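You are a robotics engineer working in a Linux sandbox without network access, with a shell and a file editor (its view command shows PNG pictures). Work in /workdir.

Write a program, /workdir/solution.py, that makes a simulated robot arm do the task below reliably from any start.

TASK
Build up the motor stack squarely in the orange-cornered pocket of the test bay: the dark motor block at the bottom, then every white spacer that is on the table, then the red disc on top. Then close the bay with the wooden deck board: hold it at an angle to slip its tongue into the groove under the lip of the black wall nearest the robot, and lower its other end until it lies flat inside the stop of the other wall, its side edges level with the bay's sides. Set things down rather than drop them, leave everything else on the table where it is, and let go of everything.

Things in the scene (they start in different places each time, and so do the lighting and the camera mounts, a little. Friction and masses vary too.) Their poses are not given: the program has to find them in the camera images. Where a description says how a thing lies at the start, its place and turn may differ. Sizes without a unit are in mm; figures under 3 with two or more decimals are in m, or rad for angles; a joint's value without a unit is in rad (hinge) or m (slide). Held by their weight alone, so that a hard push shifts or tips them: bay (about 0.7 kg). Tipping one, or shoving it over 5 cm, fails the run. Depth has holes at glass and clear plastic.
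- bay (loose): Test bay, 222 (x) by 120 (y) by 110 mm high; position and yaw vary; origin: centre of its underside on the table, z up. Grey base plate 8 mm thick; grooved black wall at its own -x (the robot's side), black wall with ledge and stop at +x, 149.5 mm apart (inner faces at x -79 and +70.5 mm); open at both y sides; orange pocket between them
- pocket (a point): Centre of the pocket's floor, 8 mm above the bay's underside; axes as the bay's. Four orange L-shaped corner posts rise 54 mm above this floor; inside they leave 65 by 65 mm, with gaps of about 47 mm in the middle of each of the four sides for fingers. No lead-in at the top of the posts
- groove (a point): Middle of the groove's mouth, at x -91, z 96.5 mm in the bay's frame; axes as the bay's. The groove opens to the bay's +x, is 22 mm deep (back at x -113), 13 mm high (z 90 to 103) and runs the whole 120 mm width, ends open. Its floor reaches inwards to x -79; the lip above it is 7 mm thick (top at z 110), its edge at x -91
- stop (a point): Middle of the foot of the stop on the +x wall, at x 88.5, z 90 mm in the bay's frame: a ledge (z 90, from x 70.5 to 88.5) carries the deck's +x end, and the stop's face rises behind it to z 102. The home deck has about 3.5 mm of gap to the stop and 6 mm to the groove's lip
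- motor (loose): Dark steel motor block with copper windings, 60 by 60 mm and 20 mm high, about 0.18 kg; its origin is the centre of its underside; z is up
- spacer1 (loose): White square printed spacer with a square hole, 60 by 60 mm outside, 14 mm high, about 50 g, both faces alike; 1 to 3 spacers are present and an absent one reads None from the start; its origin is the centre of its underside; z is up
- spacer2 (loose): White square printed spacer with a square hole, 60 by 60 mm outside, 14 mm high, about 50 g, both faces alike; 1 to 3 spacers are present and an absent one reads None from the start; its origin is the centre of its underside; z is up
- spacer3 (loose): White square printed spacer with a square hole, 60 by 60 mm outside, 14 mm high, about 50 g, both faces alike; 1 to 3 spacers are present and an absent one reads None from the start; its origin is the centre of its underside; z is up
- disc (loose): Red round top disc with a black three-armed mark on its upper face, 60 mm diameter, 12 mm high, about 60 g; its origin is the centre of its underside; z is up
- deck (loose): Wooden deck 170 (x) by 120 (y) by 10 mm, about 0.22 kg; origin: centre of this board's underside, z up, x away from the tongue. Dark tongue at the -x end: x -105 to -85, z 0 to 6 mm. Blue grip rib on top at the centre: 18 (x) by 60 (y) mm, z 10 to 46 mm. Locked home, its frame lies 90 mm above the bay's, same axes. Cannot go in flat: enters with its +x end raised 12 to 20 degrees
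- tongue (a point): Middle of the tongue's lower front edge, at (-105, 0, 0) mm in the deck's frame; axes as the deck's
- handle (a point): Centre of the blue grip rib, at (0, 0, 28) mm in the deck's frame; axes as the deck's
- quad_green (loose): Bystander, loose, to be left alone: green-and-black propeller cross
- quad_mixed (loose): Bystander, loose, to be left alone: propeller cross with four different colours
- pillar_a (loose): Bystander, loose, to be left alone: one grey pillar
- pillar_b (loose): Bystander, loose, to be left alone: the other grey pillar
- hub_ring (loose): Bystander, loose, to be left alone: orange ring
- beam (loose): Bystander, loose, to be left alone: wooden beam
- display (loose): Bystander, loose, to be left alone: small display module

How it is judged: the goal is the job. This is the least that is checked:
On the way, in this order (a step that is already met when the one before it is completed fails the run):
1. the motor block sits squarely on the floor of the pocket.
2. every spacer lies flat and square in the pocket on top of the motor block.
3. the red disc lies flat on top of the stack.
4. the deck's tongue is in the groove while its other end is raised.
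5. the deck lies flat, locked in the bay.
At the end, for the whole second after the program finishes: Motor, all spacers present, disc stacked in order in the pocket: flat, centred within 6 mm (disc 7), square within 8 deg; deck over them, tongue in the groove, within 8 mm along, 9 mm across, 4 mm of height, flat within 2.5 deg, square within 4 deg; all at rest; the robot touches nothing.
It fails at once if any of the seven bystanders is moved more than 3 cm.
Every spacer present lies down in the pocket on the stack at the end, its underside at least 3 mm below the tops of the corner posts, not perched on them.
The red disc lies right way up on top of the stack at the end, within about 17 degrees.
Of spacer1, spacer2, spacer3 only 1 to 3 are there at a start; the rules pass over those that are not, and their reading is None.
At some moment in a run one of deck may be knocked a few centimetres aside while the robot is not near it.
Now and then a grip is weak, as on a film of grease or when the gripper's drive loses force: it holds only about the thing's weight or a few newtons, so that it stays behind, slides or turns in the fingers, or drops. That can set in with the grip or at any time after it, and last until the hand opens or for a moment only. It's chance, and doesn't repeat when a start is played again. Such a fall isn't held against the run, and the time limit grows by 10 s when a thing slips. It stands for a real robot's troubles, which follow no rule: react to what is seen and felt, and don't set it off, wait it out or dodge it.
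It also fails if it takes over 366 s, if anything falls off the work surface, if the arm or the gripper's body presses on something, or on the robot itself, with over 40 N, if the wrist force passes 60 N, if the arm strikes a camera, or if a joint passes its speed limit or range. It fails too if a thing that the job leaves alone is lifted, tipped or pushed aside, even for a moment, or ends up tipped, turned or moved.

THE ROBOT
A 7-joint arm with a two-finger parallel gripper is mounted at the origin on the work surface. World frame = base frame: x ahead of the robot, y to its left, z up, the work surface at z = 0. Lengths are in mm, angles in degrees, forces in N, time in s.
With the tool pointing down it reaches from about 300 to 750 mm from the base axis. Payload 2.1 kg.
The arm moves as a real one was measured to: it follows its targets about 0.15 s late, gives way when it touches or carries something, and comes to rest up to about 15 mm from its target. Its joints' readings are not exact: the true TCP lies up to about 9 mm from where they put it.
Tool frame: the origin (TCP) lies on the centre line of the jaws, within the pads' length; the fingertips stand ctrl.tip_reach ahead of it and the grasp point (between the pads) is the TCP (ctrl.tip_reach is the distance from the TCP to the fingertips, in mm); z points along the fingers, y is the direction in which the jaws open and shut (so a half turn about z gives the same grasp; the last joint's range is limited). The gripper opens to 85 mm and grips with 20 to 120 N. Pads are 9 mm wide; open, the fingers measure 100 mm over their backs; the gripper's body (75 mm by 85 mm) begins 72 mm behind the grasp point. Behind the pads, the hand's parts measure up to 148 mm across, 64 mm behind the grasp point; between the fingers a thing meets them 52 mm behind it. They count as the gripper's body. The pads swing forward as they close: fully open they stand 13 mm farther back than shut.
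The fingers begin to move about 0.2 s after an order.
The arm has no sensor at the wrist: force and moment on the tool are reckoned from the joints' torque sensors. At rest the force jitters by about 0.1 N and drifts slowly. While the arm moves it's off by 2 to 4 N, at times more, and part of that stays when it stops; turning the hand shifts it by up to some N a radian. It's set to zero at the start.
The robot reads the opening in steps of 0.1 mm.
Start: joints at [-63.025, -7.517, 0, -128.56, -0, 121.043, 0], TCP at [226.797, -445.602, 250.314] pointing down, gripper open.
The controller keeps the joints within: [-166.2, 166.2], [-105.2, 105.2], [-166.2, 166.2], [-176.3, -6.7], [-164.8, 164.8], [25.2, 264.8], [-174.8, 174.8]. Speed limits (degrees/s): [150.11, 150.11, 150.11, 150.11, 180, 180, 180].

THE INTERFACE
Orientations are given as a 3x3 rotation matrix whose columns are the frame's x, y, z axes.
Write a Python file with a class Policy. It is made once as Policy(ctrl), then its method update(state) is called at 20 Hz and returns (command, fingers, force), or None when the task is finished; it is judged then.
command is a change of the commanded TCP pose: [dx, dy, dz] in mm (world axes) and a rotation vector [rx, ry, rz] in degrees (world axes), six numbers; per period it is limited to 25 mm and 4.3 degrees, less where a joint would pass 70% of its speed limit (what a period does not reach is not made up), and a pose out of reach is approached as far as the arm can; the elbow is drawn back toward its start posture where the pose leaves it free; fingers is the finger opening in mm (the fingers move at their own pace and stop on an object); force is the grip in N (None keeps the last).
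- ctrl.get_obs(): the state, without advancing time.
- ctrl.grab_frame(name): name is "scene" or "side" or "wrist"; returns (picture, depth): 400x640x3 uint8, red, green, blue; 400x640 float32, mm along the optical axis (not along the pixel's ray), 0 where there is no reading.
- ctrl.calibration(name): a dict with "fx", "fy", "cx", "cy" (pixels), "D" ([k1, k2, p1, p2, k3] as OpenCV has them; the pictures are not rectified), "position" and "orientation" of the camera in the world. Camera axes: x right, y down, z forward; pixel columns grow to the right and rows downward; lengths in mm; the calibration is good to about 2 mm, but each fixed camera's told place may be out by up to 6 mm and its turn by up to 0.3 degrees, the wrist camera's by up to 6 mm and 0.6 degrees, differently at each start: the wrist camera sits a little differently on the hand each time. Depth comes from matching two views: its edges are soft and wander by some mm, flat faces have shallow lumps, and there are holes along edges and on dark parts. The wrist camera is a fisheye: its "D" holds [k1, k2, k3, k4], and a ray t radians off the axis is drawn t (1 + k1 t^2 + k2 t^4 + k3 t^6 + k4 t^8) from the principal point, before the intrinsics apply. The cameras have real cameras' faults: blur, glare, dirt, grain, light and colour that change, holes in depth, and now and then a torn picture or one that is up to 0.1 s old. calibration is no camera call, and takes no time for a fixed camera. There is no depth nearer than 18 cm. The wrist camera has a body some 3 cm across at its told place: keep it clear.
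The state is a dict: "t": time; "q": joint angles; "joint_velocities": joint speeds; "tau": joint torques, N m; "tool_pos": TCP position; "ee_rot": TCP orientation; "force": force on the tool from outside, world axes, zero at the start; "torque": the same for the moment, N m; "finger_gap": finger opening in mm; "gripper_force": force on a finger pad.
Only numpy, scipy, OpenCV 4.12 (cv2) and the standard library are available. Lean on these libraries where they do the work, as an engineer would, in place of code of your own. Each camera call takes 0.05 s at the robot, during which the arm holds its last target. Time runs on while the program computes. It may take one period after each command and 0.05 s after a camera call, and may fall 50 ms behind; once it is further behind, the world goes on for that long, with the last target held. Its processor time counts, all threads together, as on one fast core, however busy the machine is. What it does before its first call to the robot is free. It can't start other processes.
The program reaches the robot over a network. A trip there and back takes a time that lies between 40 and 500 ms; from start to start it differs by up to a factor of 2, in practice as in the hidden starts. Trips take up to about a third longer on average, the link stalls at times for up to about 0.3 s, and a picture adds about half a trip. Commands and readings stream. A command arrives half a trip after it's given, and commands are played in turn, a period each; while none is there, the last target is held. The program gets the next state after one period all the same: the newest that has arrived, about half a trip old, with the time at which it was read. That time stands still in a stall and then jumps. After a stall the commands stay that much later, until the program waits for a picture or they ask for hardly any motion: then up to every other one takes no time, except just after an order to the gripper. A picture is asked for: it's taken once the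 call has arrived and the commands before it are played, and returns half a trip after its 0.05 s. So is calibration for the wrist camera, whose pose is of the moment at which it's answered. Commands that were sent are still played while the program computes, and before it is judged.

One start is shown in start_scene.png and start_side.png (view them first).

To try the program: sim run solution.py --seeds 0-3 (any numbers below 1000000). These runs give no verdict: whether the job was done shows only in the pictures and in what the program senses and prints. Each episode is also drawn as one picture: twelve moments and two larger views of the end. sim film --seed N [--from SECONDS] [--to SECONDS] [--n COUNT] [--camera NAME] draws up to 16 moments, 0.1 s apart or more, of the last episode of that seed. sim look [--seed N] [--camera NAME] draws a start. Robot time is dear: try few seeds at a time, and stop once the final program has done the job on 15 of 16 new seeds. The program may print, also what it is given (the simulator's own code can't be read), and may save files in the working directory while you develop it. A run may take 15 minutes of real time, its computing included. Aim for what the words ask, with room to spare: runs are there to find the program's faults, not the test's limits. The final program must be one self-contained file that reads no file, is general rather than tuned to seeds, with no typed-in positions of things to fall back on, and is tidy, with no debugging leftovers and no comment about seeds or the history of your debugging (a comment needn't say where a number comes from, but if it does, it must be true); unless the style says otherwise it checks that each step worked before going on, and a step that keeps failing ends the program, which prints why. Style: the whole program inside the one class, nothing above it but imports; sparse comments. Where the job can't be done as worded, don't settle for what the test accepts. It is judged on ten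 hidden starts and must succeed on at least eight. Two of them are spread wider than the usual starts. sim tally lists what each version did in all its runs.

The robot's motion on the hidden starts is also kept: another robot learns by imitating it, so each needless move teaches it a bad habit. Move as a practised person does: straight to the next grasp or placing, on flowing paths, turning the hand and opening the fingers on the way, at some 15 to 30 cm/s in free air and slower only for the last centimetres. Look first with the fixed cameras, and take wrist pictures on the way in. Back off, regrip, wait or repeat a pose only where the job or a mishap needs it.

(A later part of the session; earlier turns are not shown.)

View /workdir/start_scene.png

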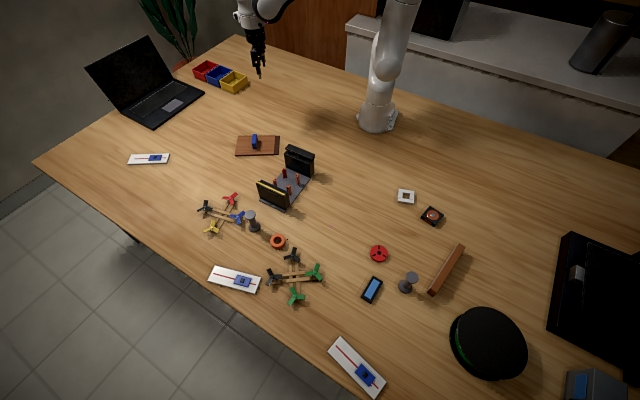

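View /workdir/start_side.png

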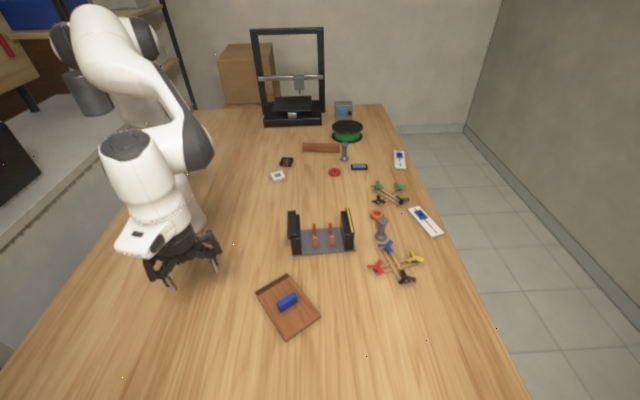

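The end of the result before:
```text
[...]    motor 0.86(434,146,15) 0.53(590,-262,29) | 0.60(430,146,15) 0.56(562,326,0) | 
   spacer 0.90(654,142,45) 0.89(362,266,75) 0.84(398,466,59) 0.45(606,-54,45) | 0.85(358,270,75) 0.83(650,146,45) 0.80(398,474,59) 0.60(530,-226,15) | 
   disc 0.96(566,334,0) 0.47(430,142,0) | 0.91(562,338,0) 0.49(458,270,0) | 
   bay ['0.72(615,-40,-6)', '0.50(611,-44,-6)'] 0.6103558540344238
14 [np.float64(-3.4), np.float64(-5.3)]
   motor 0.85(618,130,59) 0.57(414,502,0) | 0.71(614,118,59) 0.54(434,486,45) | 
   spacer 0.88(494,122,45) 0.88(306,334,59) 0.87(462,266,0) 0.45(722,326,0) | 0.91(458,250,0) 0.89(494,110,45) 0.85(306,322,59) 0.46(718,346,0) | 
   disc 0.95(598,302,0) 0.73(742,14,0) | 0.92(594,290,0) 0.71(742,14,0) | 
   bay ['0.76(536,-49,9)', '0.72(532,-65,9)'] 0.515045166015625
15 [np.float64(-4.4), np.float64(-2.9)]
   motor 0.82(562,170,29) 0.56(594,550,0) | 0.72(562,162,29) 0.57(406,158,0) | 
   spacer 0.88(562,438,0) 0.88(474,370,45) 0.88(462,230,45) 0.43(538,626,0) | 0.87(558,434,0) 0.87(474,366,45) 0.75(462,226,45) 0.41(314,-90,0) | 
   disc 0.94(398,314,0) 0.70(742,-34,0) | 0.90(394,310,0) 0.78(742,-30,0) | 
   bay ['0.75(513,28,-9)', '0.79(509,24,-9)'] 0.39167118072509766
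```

```bash
cd /workdir; cat > mk.sh <<'E'
# usage: mk.sh base sub out
sed 's/^class Policy:/class Base:/' $1 > $3; cat $2 >> $3
E
cat > e1.txt <<'E'

import pickle,os
class Policy(Base):
    def update(s,st):
        r=super().update(st)
        s.log.append((st,s.trail[-1],s.sent,s.trim.copy(),s.slack.copy()))
        if r is None:
            fn='/workdir/data/cap_%s.pkl'%os.urandom(4).hex(); print('FILE',fn); pickle.dump((s.log,s.pics),open(fn,'wb'))
        return r
    def snap(s,tag,T,w=.8):
        yield from s.wait(w)
        im,de=s.ctrl.grab_frame('wrist'); st=s.ctrl.get_obs()
        s.pics.append((tag,im,de,s.ctrl.calibration('wrist'),st,T))
    def run(s):
        s.log=[];s.pics=[];c=s.ctrl
        V=[s.make_view(*c.grab_frame(n),c.calibration(n)) for n in ('scene','side')]
        p=np.vstack([v.points for v in V]);col=np.vstack([v.colours for v in V])
        def both(k,*a):
            A,B=[next(s.match(v,k,*a))[1] for v in V];A[:3,3]=(A[:3,3]+B[:3,3])/2;return A
        m=(p[:,2]>75)&(p[:,2]<115)&(p[:,0]>250)&(p[:,0]<700)&(abs(p[:,1])<250);ctr=np.r_[np.percentile(p[m,:2],[10,90],axis=0).mean(0),0]
        bay=both('bay',ctr,60,range(-20,21,2),4)
        m=(p[:,2]>25)&(p[:,2]<55)&(p[:,0]>250)&(p[:,0]<640)&(p[:,1]<0)&(col[:,2]>2*col[:,0])
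        deck=both('deck',np.r_[np.median(p[m,:2],0),0],30,range(0,360,6),4)
        G=lambda T,z,yaw,pitch=0:np.r_[T[:2,3],z,yaw,pitch,0]
        by=s.heading(bay)
        yield from s.snap('start',None,0)
        yield from s.move(G(bay,140,by));yield from s.snap('bay',bay)
        for k in ('motor','spacer','disc'):
            T=both(k,[470,250,0],(230,280),range(0,90,8),4);az=np.degrees(np.arctan2(T[1,3],T[0,3]));y=(s.heading(T)-az/2+45)%90-45+az/2
            yield from s.move(G(T,140,y),G(T,80,y));yield from s.snap(k,T)
            yield from s.move(G(T,17,y));yield from s.snap(k+'_low',T)
            s.opening=0;yield from s.wait(1);s.load=1.8 if k=='motor' else .5
            yield from s.move(G(T,150,y),G(bay,150,by),G(bay,100,by));yield from s.snap(k+'_hover',bay)
            yield from s.move(s.goal+[3,-3,-8,1,0,0]);yield from s.snap(k+'_hover2',bay)
            yield from s.move(G(bay,150,by),G(T,150,y),G(T,16,y));yield from s.wait(.3);s.opening=85;s.load=0;yield from s.wait(.6)
            yield from s.move(G(T,150,y))
        az=np.degrees(np.arctan2(deck[1,3],deck[0,3]));dy=s.heading(deck);sg=-1 if dy>az else 1
        y=dy+90*sg
        yield from s.move(G(deck,170,y),G(deck,110,y));yield from s.snap('deck',deck)
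        yield from s.move(G(deck,38,y));s.opening=0;yield from s.snap('deck_low',deck,1.5);s.load=2.2
        yield from s.move(G(deck,200,y),G(bay,200,by+90*sg));
        g=np.r_[s.apply(bay,[10,0,170]),by+90*sg,0,-15*sg]
        yield from s.move(g);yield from s.snap('deck_hover',bay)
E
sh mk.sh base.py e1.txt e1.py; python3 run.py e1.py 0-1 e1_
python3 -c "
import pickle,numpy as np,cv2
from plot import plot
from base import *
L,pics=pickle.load(open('data/e1_0.pkl','rb'));L=L[:640];t=np.arange(len(L))*.05
E=np.array([Policy.difference(np.c_[l[0]['ee_rot'],l[0]['tool_pos']],L[max(k-7,0)][1]) for k,l in enumerate(L)])
plot([('pos',t,[l[1][:3,3] for l in L]),('err',t,np.clip(E[:,:3],-6,6)),('rot',t,np.clip(E[:,3:],-2,2)),('trim',t,[l[3] for l in L]),('Fz',t,[l[0]['force'][2] for l in L]),('gap',t,[(l[0]['finger_gap'],l[0]['gripper_force']) for l in L])],'pics/b.png')
o=[]
for s in (0,1):
  pics=pickle.load(open(f'data/e1_{s}.pkl','rb'))[1]
  for p in pics:
    if p[0] in (('bay','motor','motor_hover','spacer','spacer_hover','disc_hover','deck','deck_hover') if s==0 else ('bay','disc','spacer_hover','deck_hover')): o.append(cv2.resize(p[1][70:310,220:460,::-1],None,fx=2,fy=2,interpolation=cv2.INTER_CUBIC))
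cv2.imwrite('pics/a.png',np.vstack([np.hstack(o[i:i+4]) for i in (0,4,8)]))
"
```

View /workdir/pics/a.png

View /workdir/pics/b.png

```text
seed 0: ran (67.29 s, 0.54 s of it while the program computed)
  peaks (forces smoothed over 0.04 s; joint_speed as a share of its limit): {'wrist_N': 27.02, 'joint_speed': 0.35}
  printed:
seed 1: ran (65.74 s, 0.57 s of it while the program computed)
  peaks (forces smoothed over 0.04 s; joint_speed as a share of its limit): {'wrist_N': 35.07, 'joint_speed': 0.35}
  printed:
seed 0 drawn, picture: /workdir/pics/film_20_0.png
seed 1 drawn, picture: /workdir/pics/film_20_1.png
2 run
```

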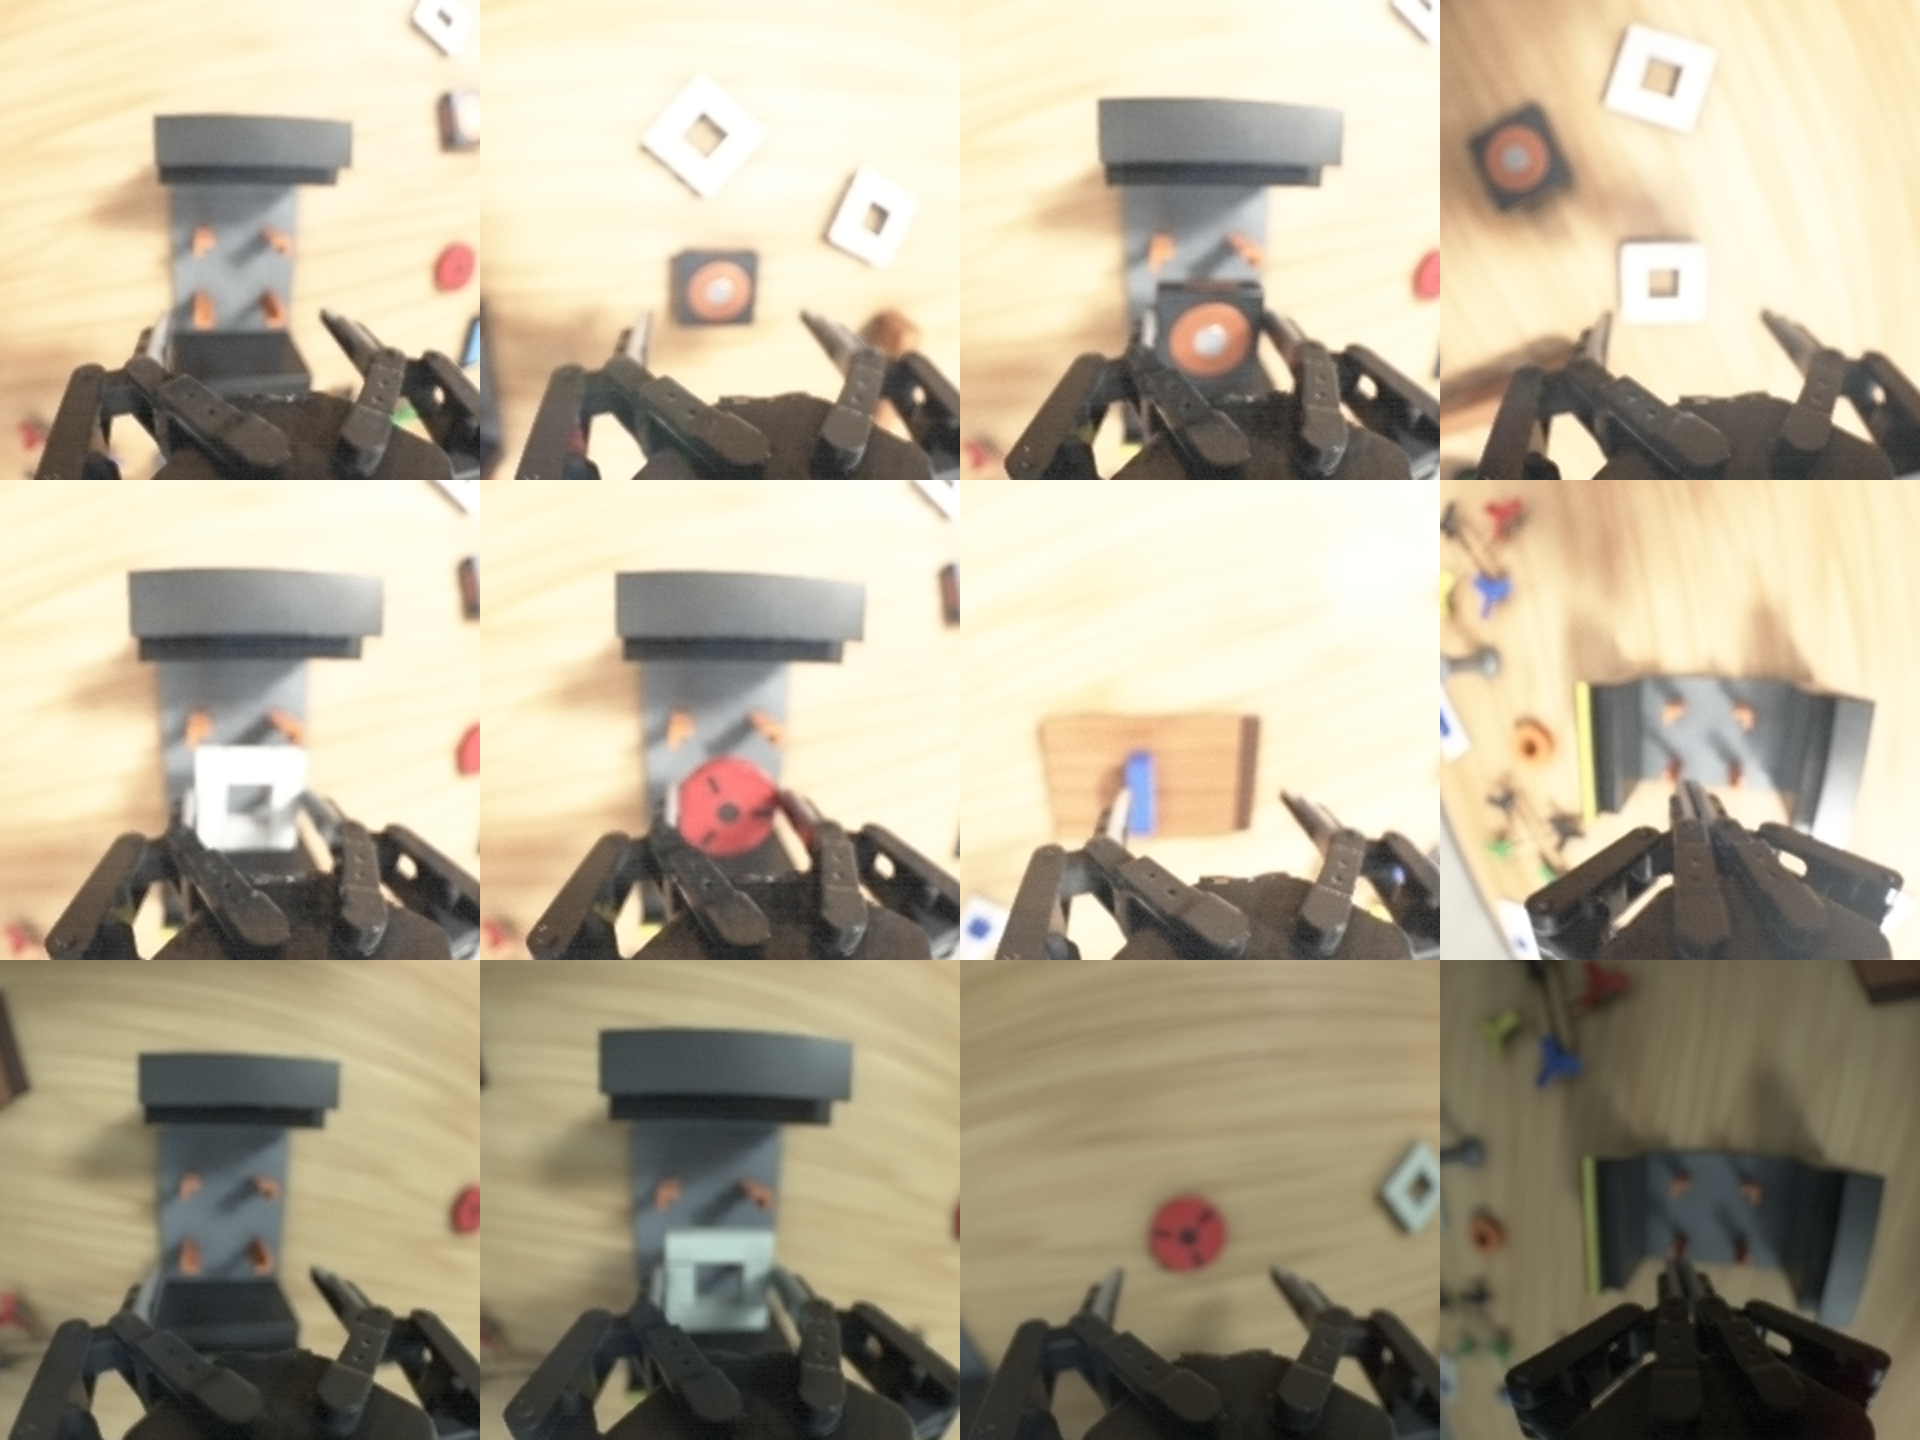

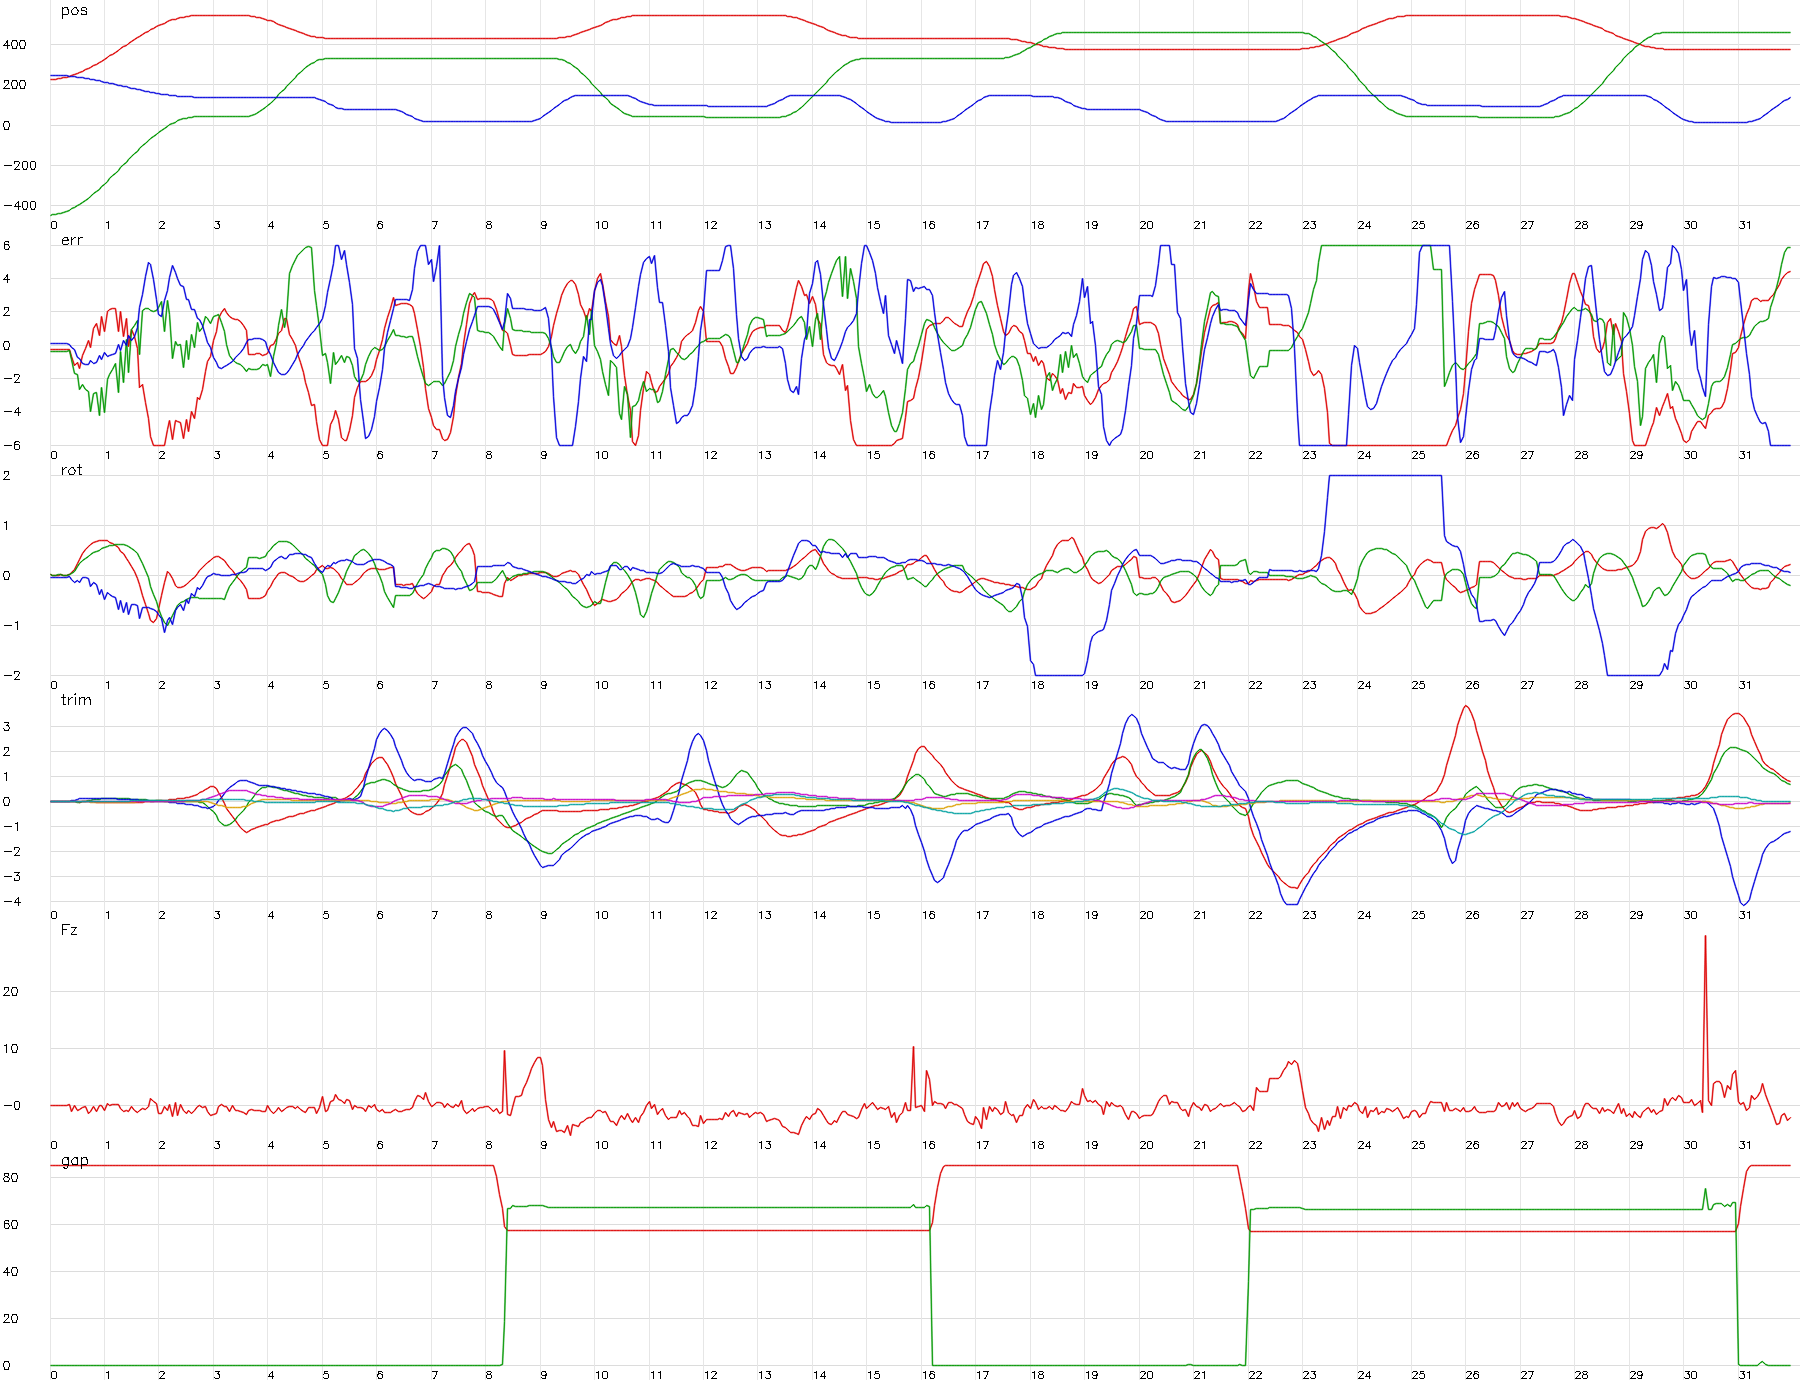

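```bash
cd /workdir; python3 - <<'E'
s=open('dyn.py').read()
a=s.index("        yield from s.move([480,-50,250],0,2.5");b=s.index("    def update")
s=s[:a]+"""        for p,y,T,h in [([520,-50,250],(0,0,0),2.3,.3),([520,-50,160],(0,0,0),.8,.6),([420,300,230],(70,0,0),1.6,.2),([420,300,150],(70,0,0),.7,.6),([600,0,170],(-10,0,0),1.6,.6),([600,0,170],(-10,-15,0),1,.4),([580,0,170],(-10,0,0),1,.4),([580,0,170],(-10,0,12),1,.4),([500,0,170],(-10,0,0),.8,.6),([500,60,170],(-10,0,0),.7,.6),([500,0,170],(-70,0,0),1.4,.6),([500,0,220],(0,0,0),1.4,.6),([500,0,160],(0,0,0),2.5,.6),([530,30,160],(0,0,0),2,.6)]:
            yield from s.move(p,y,T,h)
"""+s[b:]
open('dyn.py','w').write(s.replace("from_euler('z'","from_euler('ZYX'"))
E
python3 run.py dyn.py 2 dyn; which gcc cc
cat > plant.py <<'E'
import numpy as np,pickle
from kin import *
Q0=np.array([-63.025,-7.517,0,-128.56,0,121.043,0])
def fk(q):
    T=frames(q)[-1].copy();T[:3,3]+=279.426*T[:3,2];return T
def Jm(q,off):
    F=frames(q);z=F[:,:3,2];p=F[-1,:3,3]+off*F[-1,:3,2]
    return np.vstack([np.cross(z,p-F[:,:3,3]).T/1000,z.T])
def ik(q,p,R,rate=.36):
    J=Jm(q,279.426);n=(np.eye(7)-np.linalg.pinv(J)@J)[:,2];q=q-rate*.05*q[2]*n/n[2]
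    for _ in range(2):
        T=fk(q);q=q+np.degrees(np.linalg.pinv(Jm(q,279.426))@np.r_[(p-T[:3,3])/1000,Rot.from_matrix(R@T[:3,:3].T).as_rotvec()])
    return q
E
cat > idn.py <<'E'
from plant import *
from plot import plot
from scipy.optimize import least_squares
from scipy.interpolate import CubicSpline
np.set_printoptions(precision=3,suppress=True,linewidth=200)
Kq=np.array([40,30,50,25,35,25,10.]);Dq=np.array([4,6,5,5,3,2,1.])
D=[]
for f in (1,2):
    L=pickle.load(open(f'data/dyn{f}.pkl','rb'));tk=np.arange(len(L))*.05;t=np.array([l[0]['t'] for l in L]);print(np.unique(np.round(tk-t,2),return_counts=True))
    _,i=np.unique(t,return_index=True);S=[L[k][0] for k in i];t=t[i]
    V=np.radians([s['joint_velocities'] for s in S]);A=np.gradient(V,t,axis=0)
    C=CubicSpline(tk,[np.r_[l[1],l[2].ravel()] for l in L])
    Jt=np.array([Jm(s['q'],279.426) for s in S]);Ji=np.linalg.pinv(Jt);n=np.array([np.linalg.svd(j)[2][-1] for j in Jt])
    D.append((t,V,A,C,np.array([s['tool_pos'] for s in S]),np.array([s['ee_rot'] for s in S]),Ji,np.array([Jm(s['q'],107) for s in S]),np.array([Jm(s['q'],0) for s in S]),n))
names='d1 d2 kx kr dx dr m m2'.split()
x0=np.r_[.05,.05,400,15,37,2,2,2,[.3]*7,Dq,[.6]*7,[0]*7];sc=np.r_[1,1,300,5,20,1,5,5,[1]*7,Dq*.5,[2]*7,[.3]*7]
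def res(x,full=False):
    o=[]
    for k,(t,V,A,C,p,R,Ji,J,Jw,n) in enumerate(D):
        c=C(np.clip(t-x[k],0,None));e=np.c_[(c[:,:3]-p)/1000,Rot.from_matrix(c[:,3:].reshape(-1,3,3)@R.transpose(0,2,1)).as_rotvec()]
        mv=lambda M,v:np.einsum('nij,nj->ni',M,v);Q=lambda J,a,b,d:np.einsum('nki,k,nkj->nij',J,np.repeat([a,b],3),J)+np.diag(d)
        K=Q(J,x[2],x[3],Kq);r=mv(K,mv(Ji,e))-mv(Q(J,x[4],x[5],x[15:22]),V)-mv(Q(J,x[6],0,x[8:15])+Q(Jw,x[7],0,np.zeros(7)),A)-x[22:29]*np.sign(V)-x[29:]
        m=abs(V)>.008;Kn=mv(K,n)*m;r=r*m;r-=Kn*((Kn*r).sum(1)/((Kn*Kn).sum(1)+20))[:,None]
        o.append(r)
    return o if full else np.r_[np.vstack(o).ravel(),(x-x0)/sc*.3]
r=least_squares(res,x0,loss='soft_l1',f_scale=.05,x_scale=sc);x=r.x
print(dict(zip(names,x.round(3))));print(x[8:].reshape(4,7));np.save('data/x.npy',x)
plot([('r',d[0],np.clip(o,-1,1)) for d,o in zip(D,res(x,True))],'pics/b.png')
print([np.sqrt((o[o!=0]**2).mean()) for o in res(x,True)],[np.median(abs(o[o!=0])) for o in res(x,True)])
E
python3 idn.py
```

```text
seed 2: ran (27.3 s)
  peaks (forces smoothed over 0.04 s; joint_speed as a share of its limit): {'wrist_N': 1.65, 'joint_speed': 0.47}
  printed:
seed 2 drawn, picture: /workdir/pics/film_21_2.png
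1 run
(array([0.  , 0.05, 0.07, 0.08]), array([  1,   1, 199, 536]))
(array([0.  , 0.05, 0.09, 0.1 , 0.11, 0.13, 0.18, 0.23]), array([  1,   1, 454,  59,   1,   1,   1,   1]))
{'d1': np.float64(0.176), 'd2': np.float64(0.195), 'kx': np.float64(19.053), 'kr': np.float64(1.115), 'dx': np.float64(-7.423), 'dr': np.float64(0.327), 'm': np.float64(-0.246), 'm2': np.float64(0.12)}
[[ 0.322  0.284  0.37   0.109 -0.006  0.033 -0.043]
 [ 4.031  4.022  5.078  3.701  2.955  1.614  0.988]
 [ 0.173  0.4    0.142  0.352  0.591  0.758  0.299]
 [-0.113 -0.093  0.133  0.043  0.07  -0.207  0.092]]
[np.float64(0.10991881824863177), np.float64(0.17262915241657212)] [np.float64(0.03443901891069084), np.float64(0.06712308397674441)]
which: no gcc in (/usr/local/sbin:/usr/local/bin:/usr/sbin:/usr/bin:/sbin:/bin)
which: no cc in (/usr/local/sbin:/usr/local/bin:/usr/sbin:/usr/bin:/sbin:/bin)
```

```bash
cd /workdir; cat >> plant.py <<'E'
Kq=np.array([40,30,50,25,35,25,10.]);Dq=np.array([4,6,5,5,3,2,1.])
def mats(q):
    J=Jm(q,107);W=Jm(q,0)[:3];return J[:3].T@J[:3],J[3:].T@J[3:],W.T@W
def step(X,m,e,v,f,dt=.01,ext=0):
    c=lambda i:X[:,i,None,None];I=np.eye(7)
    K=c(2)*m[0]+c(3)*m[1]+np.diag(Kq);D=c(4)*m[0]+c(5)*m[1]+X[:,15:22,None]*I;M=c(6)*m[0]+c(7)*m[2]+X[:,8:15,None]*I
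    A=M/dt+D;b=(M@v[...,None]/dt+K@e[...,None])[...,0]-X[:,29:36]+ext;Ai=np.linalg.inv(A)
    v=(Ai@(b-f)[...,None])[...,0]
    for _ in range(3):
        for j in range(7):
            n=np.clip(f[:,j]+v[:,j]/Ai[:,j,j],-X[:,22+j],X[:,22+j]);v=v-Ai[:,:,j]*(n-f[:,j])[:,None];f[:,j]=n
    return v
E
cat > idn.py <<'E'
from plant import *
from plot import plot
from scipy.optimize import least_squares
np.set_printoptions(precision=3,suppress=True,linewidth=200)
D=[]
for f in (1,2):
    L=pickle.load(open(f'data/dyn{f}.pkl','rb'));q=Q0;Q=[];T0=fk(Q0)
    for l in L: q=ik(q,l[1]-L[0][1]+T0[:3,3],l[2]@L[0][2].T@T0[:3,:3]);Q.append(q)
    t=np.array([l[0]['t'] for l in L]);qm=np.array([l[0]['q'] for l in L]);print(np.flatnonzero(np.diff(t)<.01))
    D.append((np.radians(Q),[mats(q) for q in qm],t,np.radians(qm),np.array([Jm(q,279.426) for q in qm])*np.repeat([1000,57.3*3],3)[:,None]))
def sim(X):
    out=[]
    for d,(Q,M,t,qm,J) in enumerate(D):
        q=np.tile(qm[0],(len(X),1));v=0*q;f=0*q;H=[]
        for i in range(len(Q)*5):
            u=np.clip((i*.01-X[:,d])/.05,0,len(Q)-1.001);k=u.astype(int);qd=Q[k]+(Q[k+1]-Q[k])*(u-k)[:,None]
            H.append(q);v=step(X,M[min(i//5+2,len(M)-1)],qd-q,v,f);q=q+v*.01
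        H=np.array(H);u=t/.01;k=u.astype(int);H=H[k]+(H[k+1]-H[k])*(u-k)[:,None,None]
        out.append(np.einsum('tij,tbj->bti',J,H-qm[:,None]))
    return out
x0=np.r_[.1,.1,400,15,37,2,1.5,2,[.5,.8,.5,.5,.1,.1,.1],Dq,[.3,.8,.3,.65,.7,.9,.45],[0,-.8,0,.4,0,0,0]];sc=np.r_[.3,.3,200,5,20,1,3,3,[.5]*7,Dq*.3,[.5]*7,[.3]*7]
def R(X):return np.hstack([o.reshape(len(X),-1) for o in sim(X)]+[(X-x0)/sc*3])
def Jf(x):
    r=R(np.vstack([x,x+np.diag(sc*.01)]));return ((r[1:]-r[0])/(sc*.01)[:,None]).T
r=least_squares(lambda x:R(x[None])[0],x0,Jf,bounds=(np.r_[[0.001]*29,[-9]*7],np.inf),loss='soft_l1',f_scale=.4,x_scale=sc,max_nfev=25);x=r.x
print(x[:8]);print(x[8:].reshape(4,7));np.save('data/x.npy',x)
o=sim(x[None]);plot([('r',d[2],np.clip(a[0],-5,5)) for d,a in zip(D,o)],'pics/b.png');print([np.median(abs(a[0]),0) for a in o])
E
time python3 idn.py
```

View /workdir/pics/b.png

```text
[0]
[  0   1 381 382 383]
[  0.144   0.161 682.152  13.053  37.92    1.914   1.756   2.684]
[[ 0.334  0.986  0.375  0.091  0.055  0.098  0.001]
 [ 4.755  6.768  6.318  5.562  3.652  2.087  1.805]
 [ 0.795  1.07   0.72   0.929  0.752  0.881  0.428]
 [-0.042 -1.16  -0.041  0.856  0.077  0.015  0.096]]
[array([0.138, 0.05 , 0.06 , 0.016, 0.054, 0.12 ]), array([0.162, 0.187, 0.123, 0.105, 0.091, 0.57 ])]

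real	1m50.495s
user	1m56.945s
sys	0m0.168s
```

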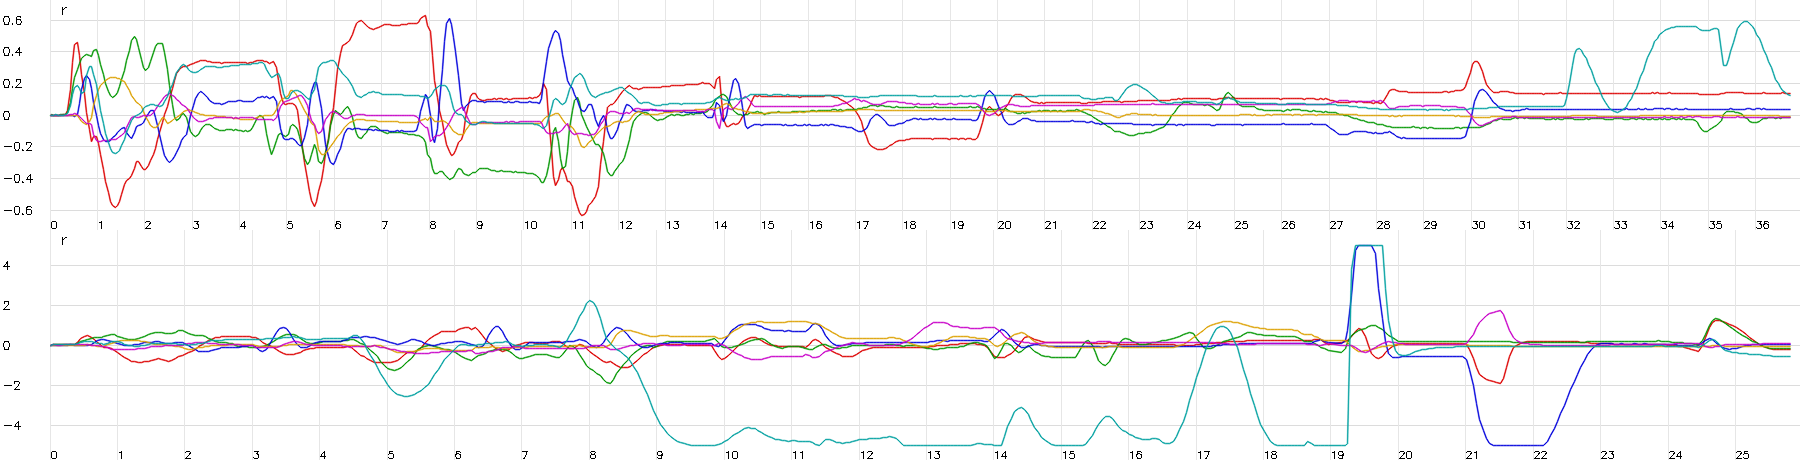

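```bash
cd /workdir; python3 - <<'E'
s=open('base.py').read()
a=s.index("    JOINT_SPRING =");b=s.index("    def __init__")
s=s[:a]+'''    TOOL_LENGTH = 172.426
    START = [-63.025, -7.517, 0, -128.56, 0, 121.043, 0]

    # Arm model for the feed-forward, in SI units: (at the flange, at the joints).
    SPRING = np.repeat([682, 13.0], 3), [40, 30, 50, 25, 35, 25, 10]
    DAMPER = np.repeat([38, 1.9], 3), [4.8, 6.8, 6.3, 5.6, 3.7, 2.1, 1.8]
    MASS = np.repeat([1.8, 0], 3), [0.33, 1.0, 0.38, 0.09, 0.06, 0.1, 0.01]
    WRIST_MASS = 2.7
    FRICTION = 0.92 * np.array([0.8, 1.07, 0.72, 0.93, 0.75, 0.88, 0.43])
    SAG = np.array([-0.04, -1.16, -0.04, 0.86, 0.08, 0.02, 0.1])

'''+s[b:]
a=s.index("        self.sent = self.hand()");b=s.index("        self.trim =")
s=s[:a]+'''        self.joints, self.rates = np.array(self.START), np.zeros(7)
        self.sent = self.kinematics()[0]
        self.goal = self.goal_for(self.sent)
        self.trail = [self.sent] * 12
'''+s[b:]
a=s.index("    # Arm\n");b=s.index("    def wait")
s=s[:a]+'''    def goal_for(self, T):
        return np.r_[T[:3, 3], Rotation.from_matrix(T[:3, :3] @ self.DOWN).as_euler("ZYX", degrees=True)]

    # Arm

    def kinematics(self):
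        T, frames = np.eye(4), []
        for (a, d, twist), q in zip(self.LINKS, self.joints):
            T = T @ self.pose(x=a, roll=twist) @ self.pose(z=d, yaw=q)
            frames.append(T)
        axes, origins = np.array(frames)[:, :3, 2], np.array(frames)[:, :3, 3]
        points = self.apply(T, [(0, 0, self.TOOL_LENGTH), (0, 0, 0), (0, 0, -self.LINKS[-1][1])])
        return T @ self.pose(z=self.TOOL_LENGTH), *(np.vstack([np.cross(axes, p - origins).T / 1000, axes.T]) for p in points)

    def servo(self):
        """The command that makes the soft, sticky arm follow self.goal."""
        self.trail = self.trail[1:] + [self.tool(self.goal)]
        weight, units = np.repeat([1, 3], 3), np.repeat([1000, 180 / np.pi], 3)
        error = min((self.difference(T, self.hand()) * weight for T in self.trail[:8]), key=np.linalg.norm)
        error = np.clip(error - np.clip(error, -0.25, 0.25), -3, 3) / weight
        speed = np.linalg.norm(self.difference(self.trail[8], self.trail[2]) * weight) / (6 * self.DT)
        self.trim += self.DT * (1.2 * self.free * error / (1 + (speed / 50) ** 2) - (speed > 120) * 0.3 * self.trim)
        self.trim = np.clip(self.trim, -8 / weight, 8 / weight)

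        T, tip, flange, wrist = self.kinematics()
        inverse = np.linalg.pinv(tip, rcond=0.01)
        elbow = (np.eye(7) - inverse @ tip)[:, 2]
        turn = inverse @ (self.difference(self.nudged(self.trail[-1], self.trim), T) / units)
        turn -= 0.36 * self.DT * np.radians(self.joints[2]) * elbow / max(elbow[2], 0.2)
        rates = turn / self.DT
        self.slack = np.clip(self.slack + turn / 0.0004, -1, 1)
        spring, damper, mass = (flange.T * a @ flange + np.diag(b) for a, b in (self.SPRING, self.DAMPER, self.MASS))
        mass += self.WRIST_MASS * wrist[:3].T @ wrist[:3]
        torque = (mass @ (rates - self.rates) / self.DT + damper @ (rates + self.rates) / 2
                  + self.FRICTION * self.slack + self.SAG + tip[2] * self.load)
        step = self.difference(self.nudged(T, tip @ np.linalg.solve(spring, torque) * units), self.sent)
        step /= max(1, np.linalg.norm(step[:3]) / 24, np.linalg.norm(step[3:]) / 4.2)
        self.joints, self.rates, self.sent = self.joints + np.degrees(turn), rates, self.nudged(self.sent, step)
        return step

'''+s[b:]
s=s.replace("        self.slack = np.zeros(7)\n","        self.slack = np.zeros(7)\n        self.free = np.ones(6)\n")
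s=s.replace("np.sin(np.clip((t - begin) / span, 0, 1) * np.pi / 2) ** 2","self.ease((t - begin) / span)")
s=s.replace("    def move(","""    @staticmethod
    def ease(u):
        u = np.clip(u, 0, 1)
        return u ** 3 * (10 - 15 * u + 6 * u * u)

    def move(""").replace("1.4 * length / speed, np.sqrt(length / 130), angle / 50","1.55 * length / speed, np.sqrt(length / 110), angle / 43")
open('base.py','w').write(s)
E
cat > t2.py <<'E'
from plant import *
from base import Policy
from plot import plot
import time
class C:
    def get_obs(s):return st(Q0)
def st(q):
    T=fk(q);return dict(q=q,tool_pos=T[:3,3],ee_rot=T[:3,:3])
class P(Policy):
    def run(s):
        A=np.array
        for g in ([[540,0,150,0,0,0]],[[430,330,140,30,0,0],[430,330,80,30,0,0]],[[435,325,40,32,0,0],[435,325,17,32,0,0]],[[435,325,150,32,0,0],[540,0,150,0,0,0],[540,0,100,0,0,0]],[[543,-3,82,1,0,0]]):
            yield from s.move(*A(g,float));yield from s.wait(.6)
        yield from s.move(A([543,-3,22,1,0,0]),speed=70);yield from s.wait(2)
o=[]
for fr,age,ld in ((1,2,0),(1.15,4,.5),(.85,2,-.5)):
    X=np.load('data/x.npy')[None];X[:,22:29]*=fr;p=P(C());p.load=ld;q=np.radians(Q0)[None];v=0*q;f=0*q;Q=[Q0]*4;S=[st(Q0)]*5;ref=[];E=[];tt=0
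    while 1:
        t=time.time();r=p.update(S[-1-age]);tt+=time.time()-t
        if r is None:break
        Q.append(ik(Q[-1],p.sent[:3,3],p.sent[:3,:3]));m=mats(np.degrees(q[0]));ref.append(p.trail[-1])
        for i in range(5): v=step(X,m,np.radians(Q[-4]+(Q[-3]-Q[-4])*(i+1)/5)-q,v,f);q=q+v*.01
        S.append(st(np.degrees(q[0])));E.append(p.difference(fk(np.degrees(q[0])),p.trail[-4]))
    t=np.arange(len(E))*.05;o.append(('e',t,np.clip(E,-4,4)));print(tt/len(E))
plot([('p',t,[r[:3,3] for r in ref])]+o,'pics/b.png')
E
python3 t2.py
```

View /workdir/pics/b.png

```text
0.0023765332490495107
0.002236458090130951
0.0022999036659314795
```

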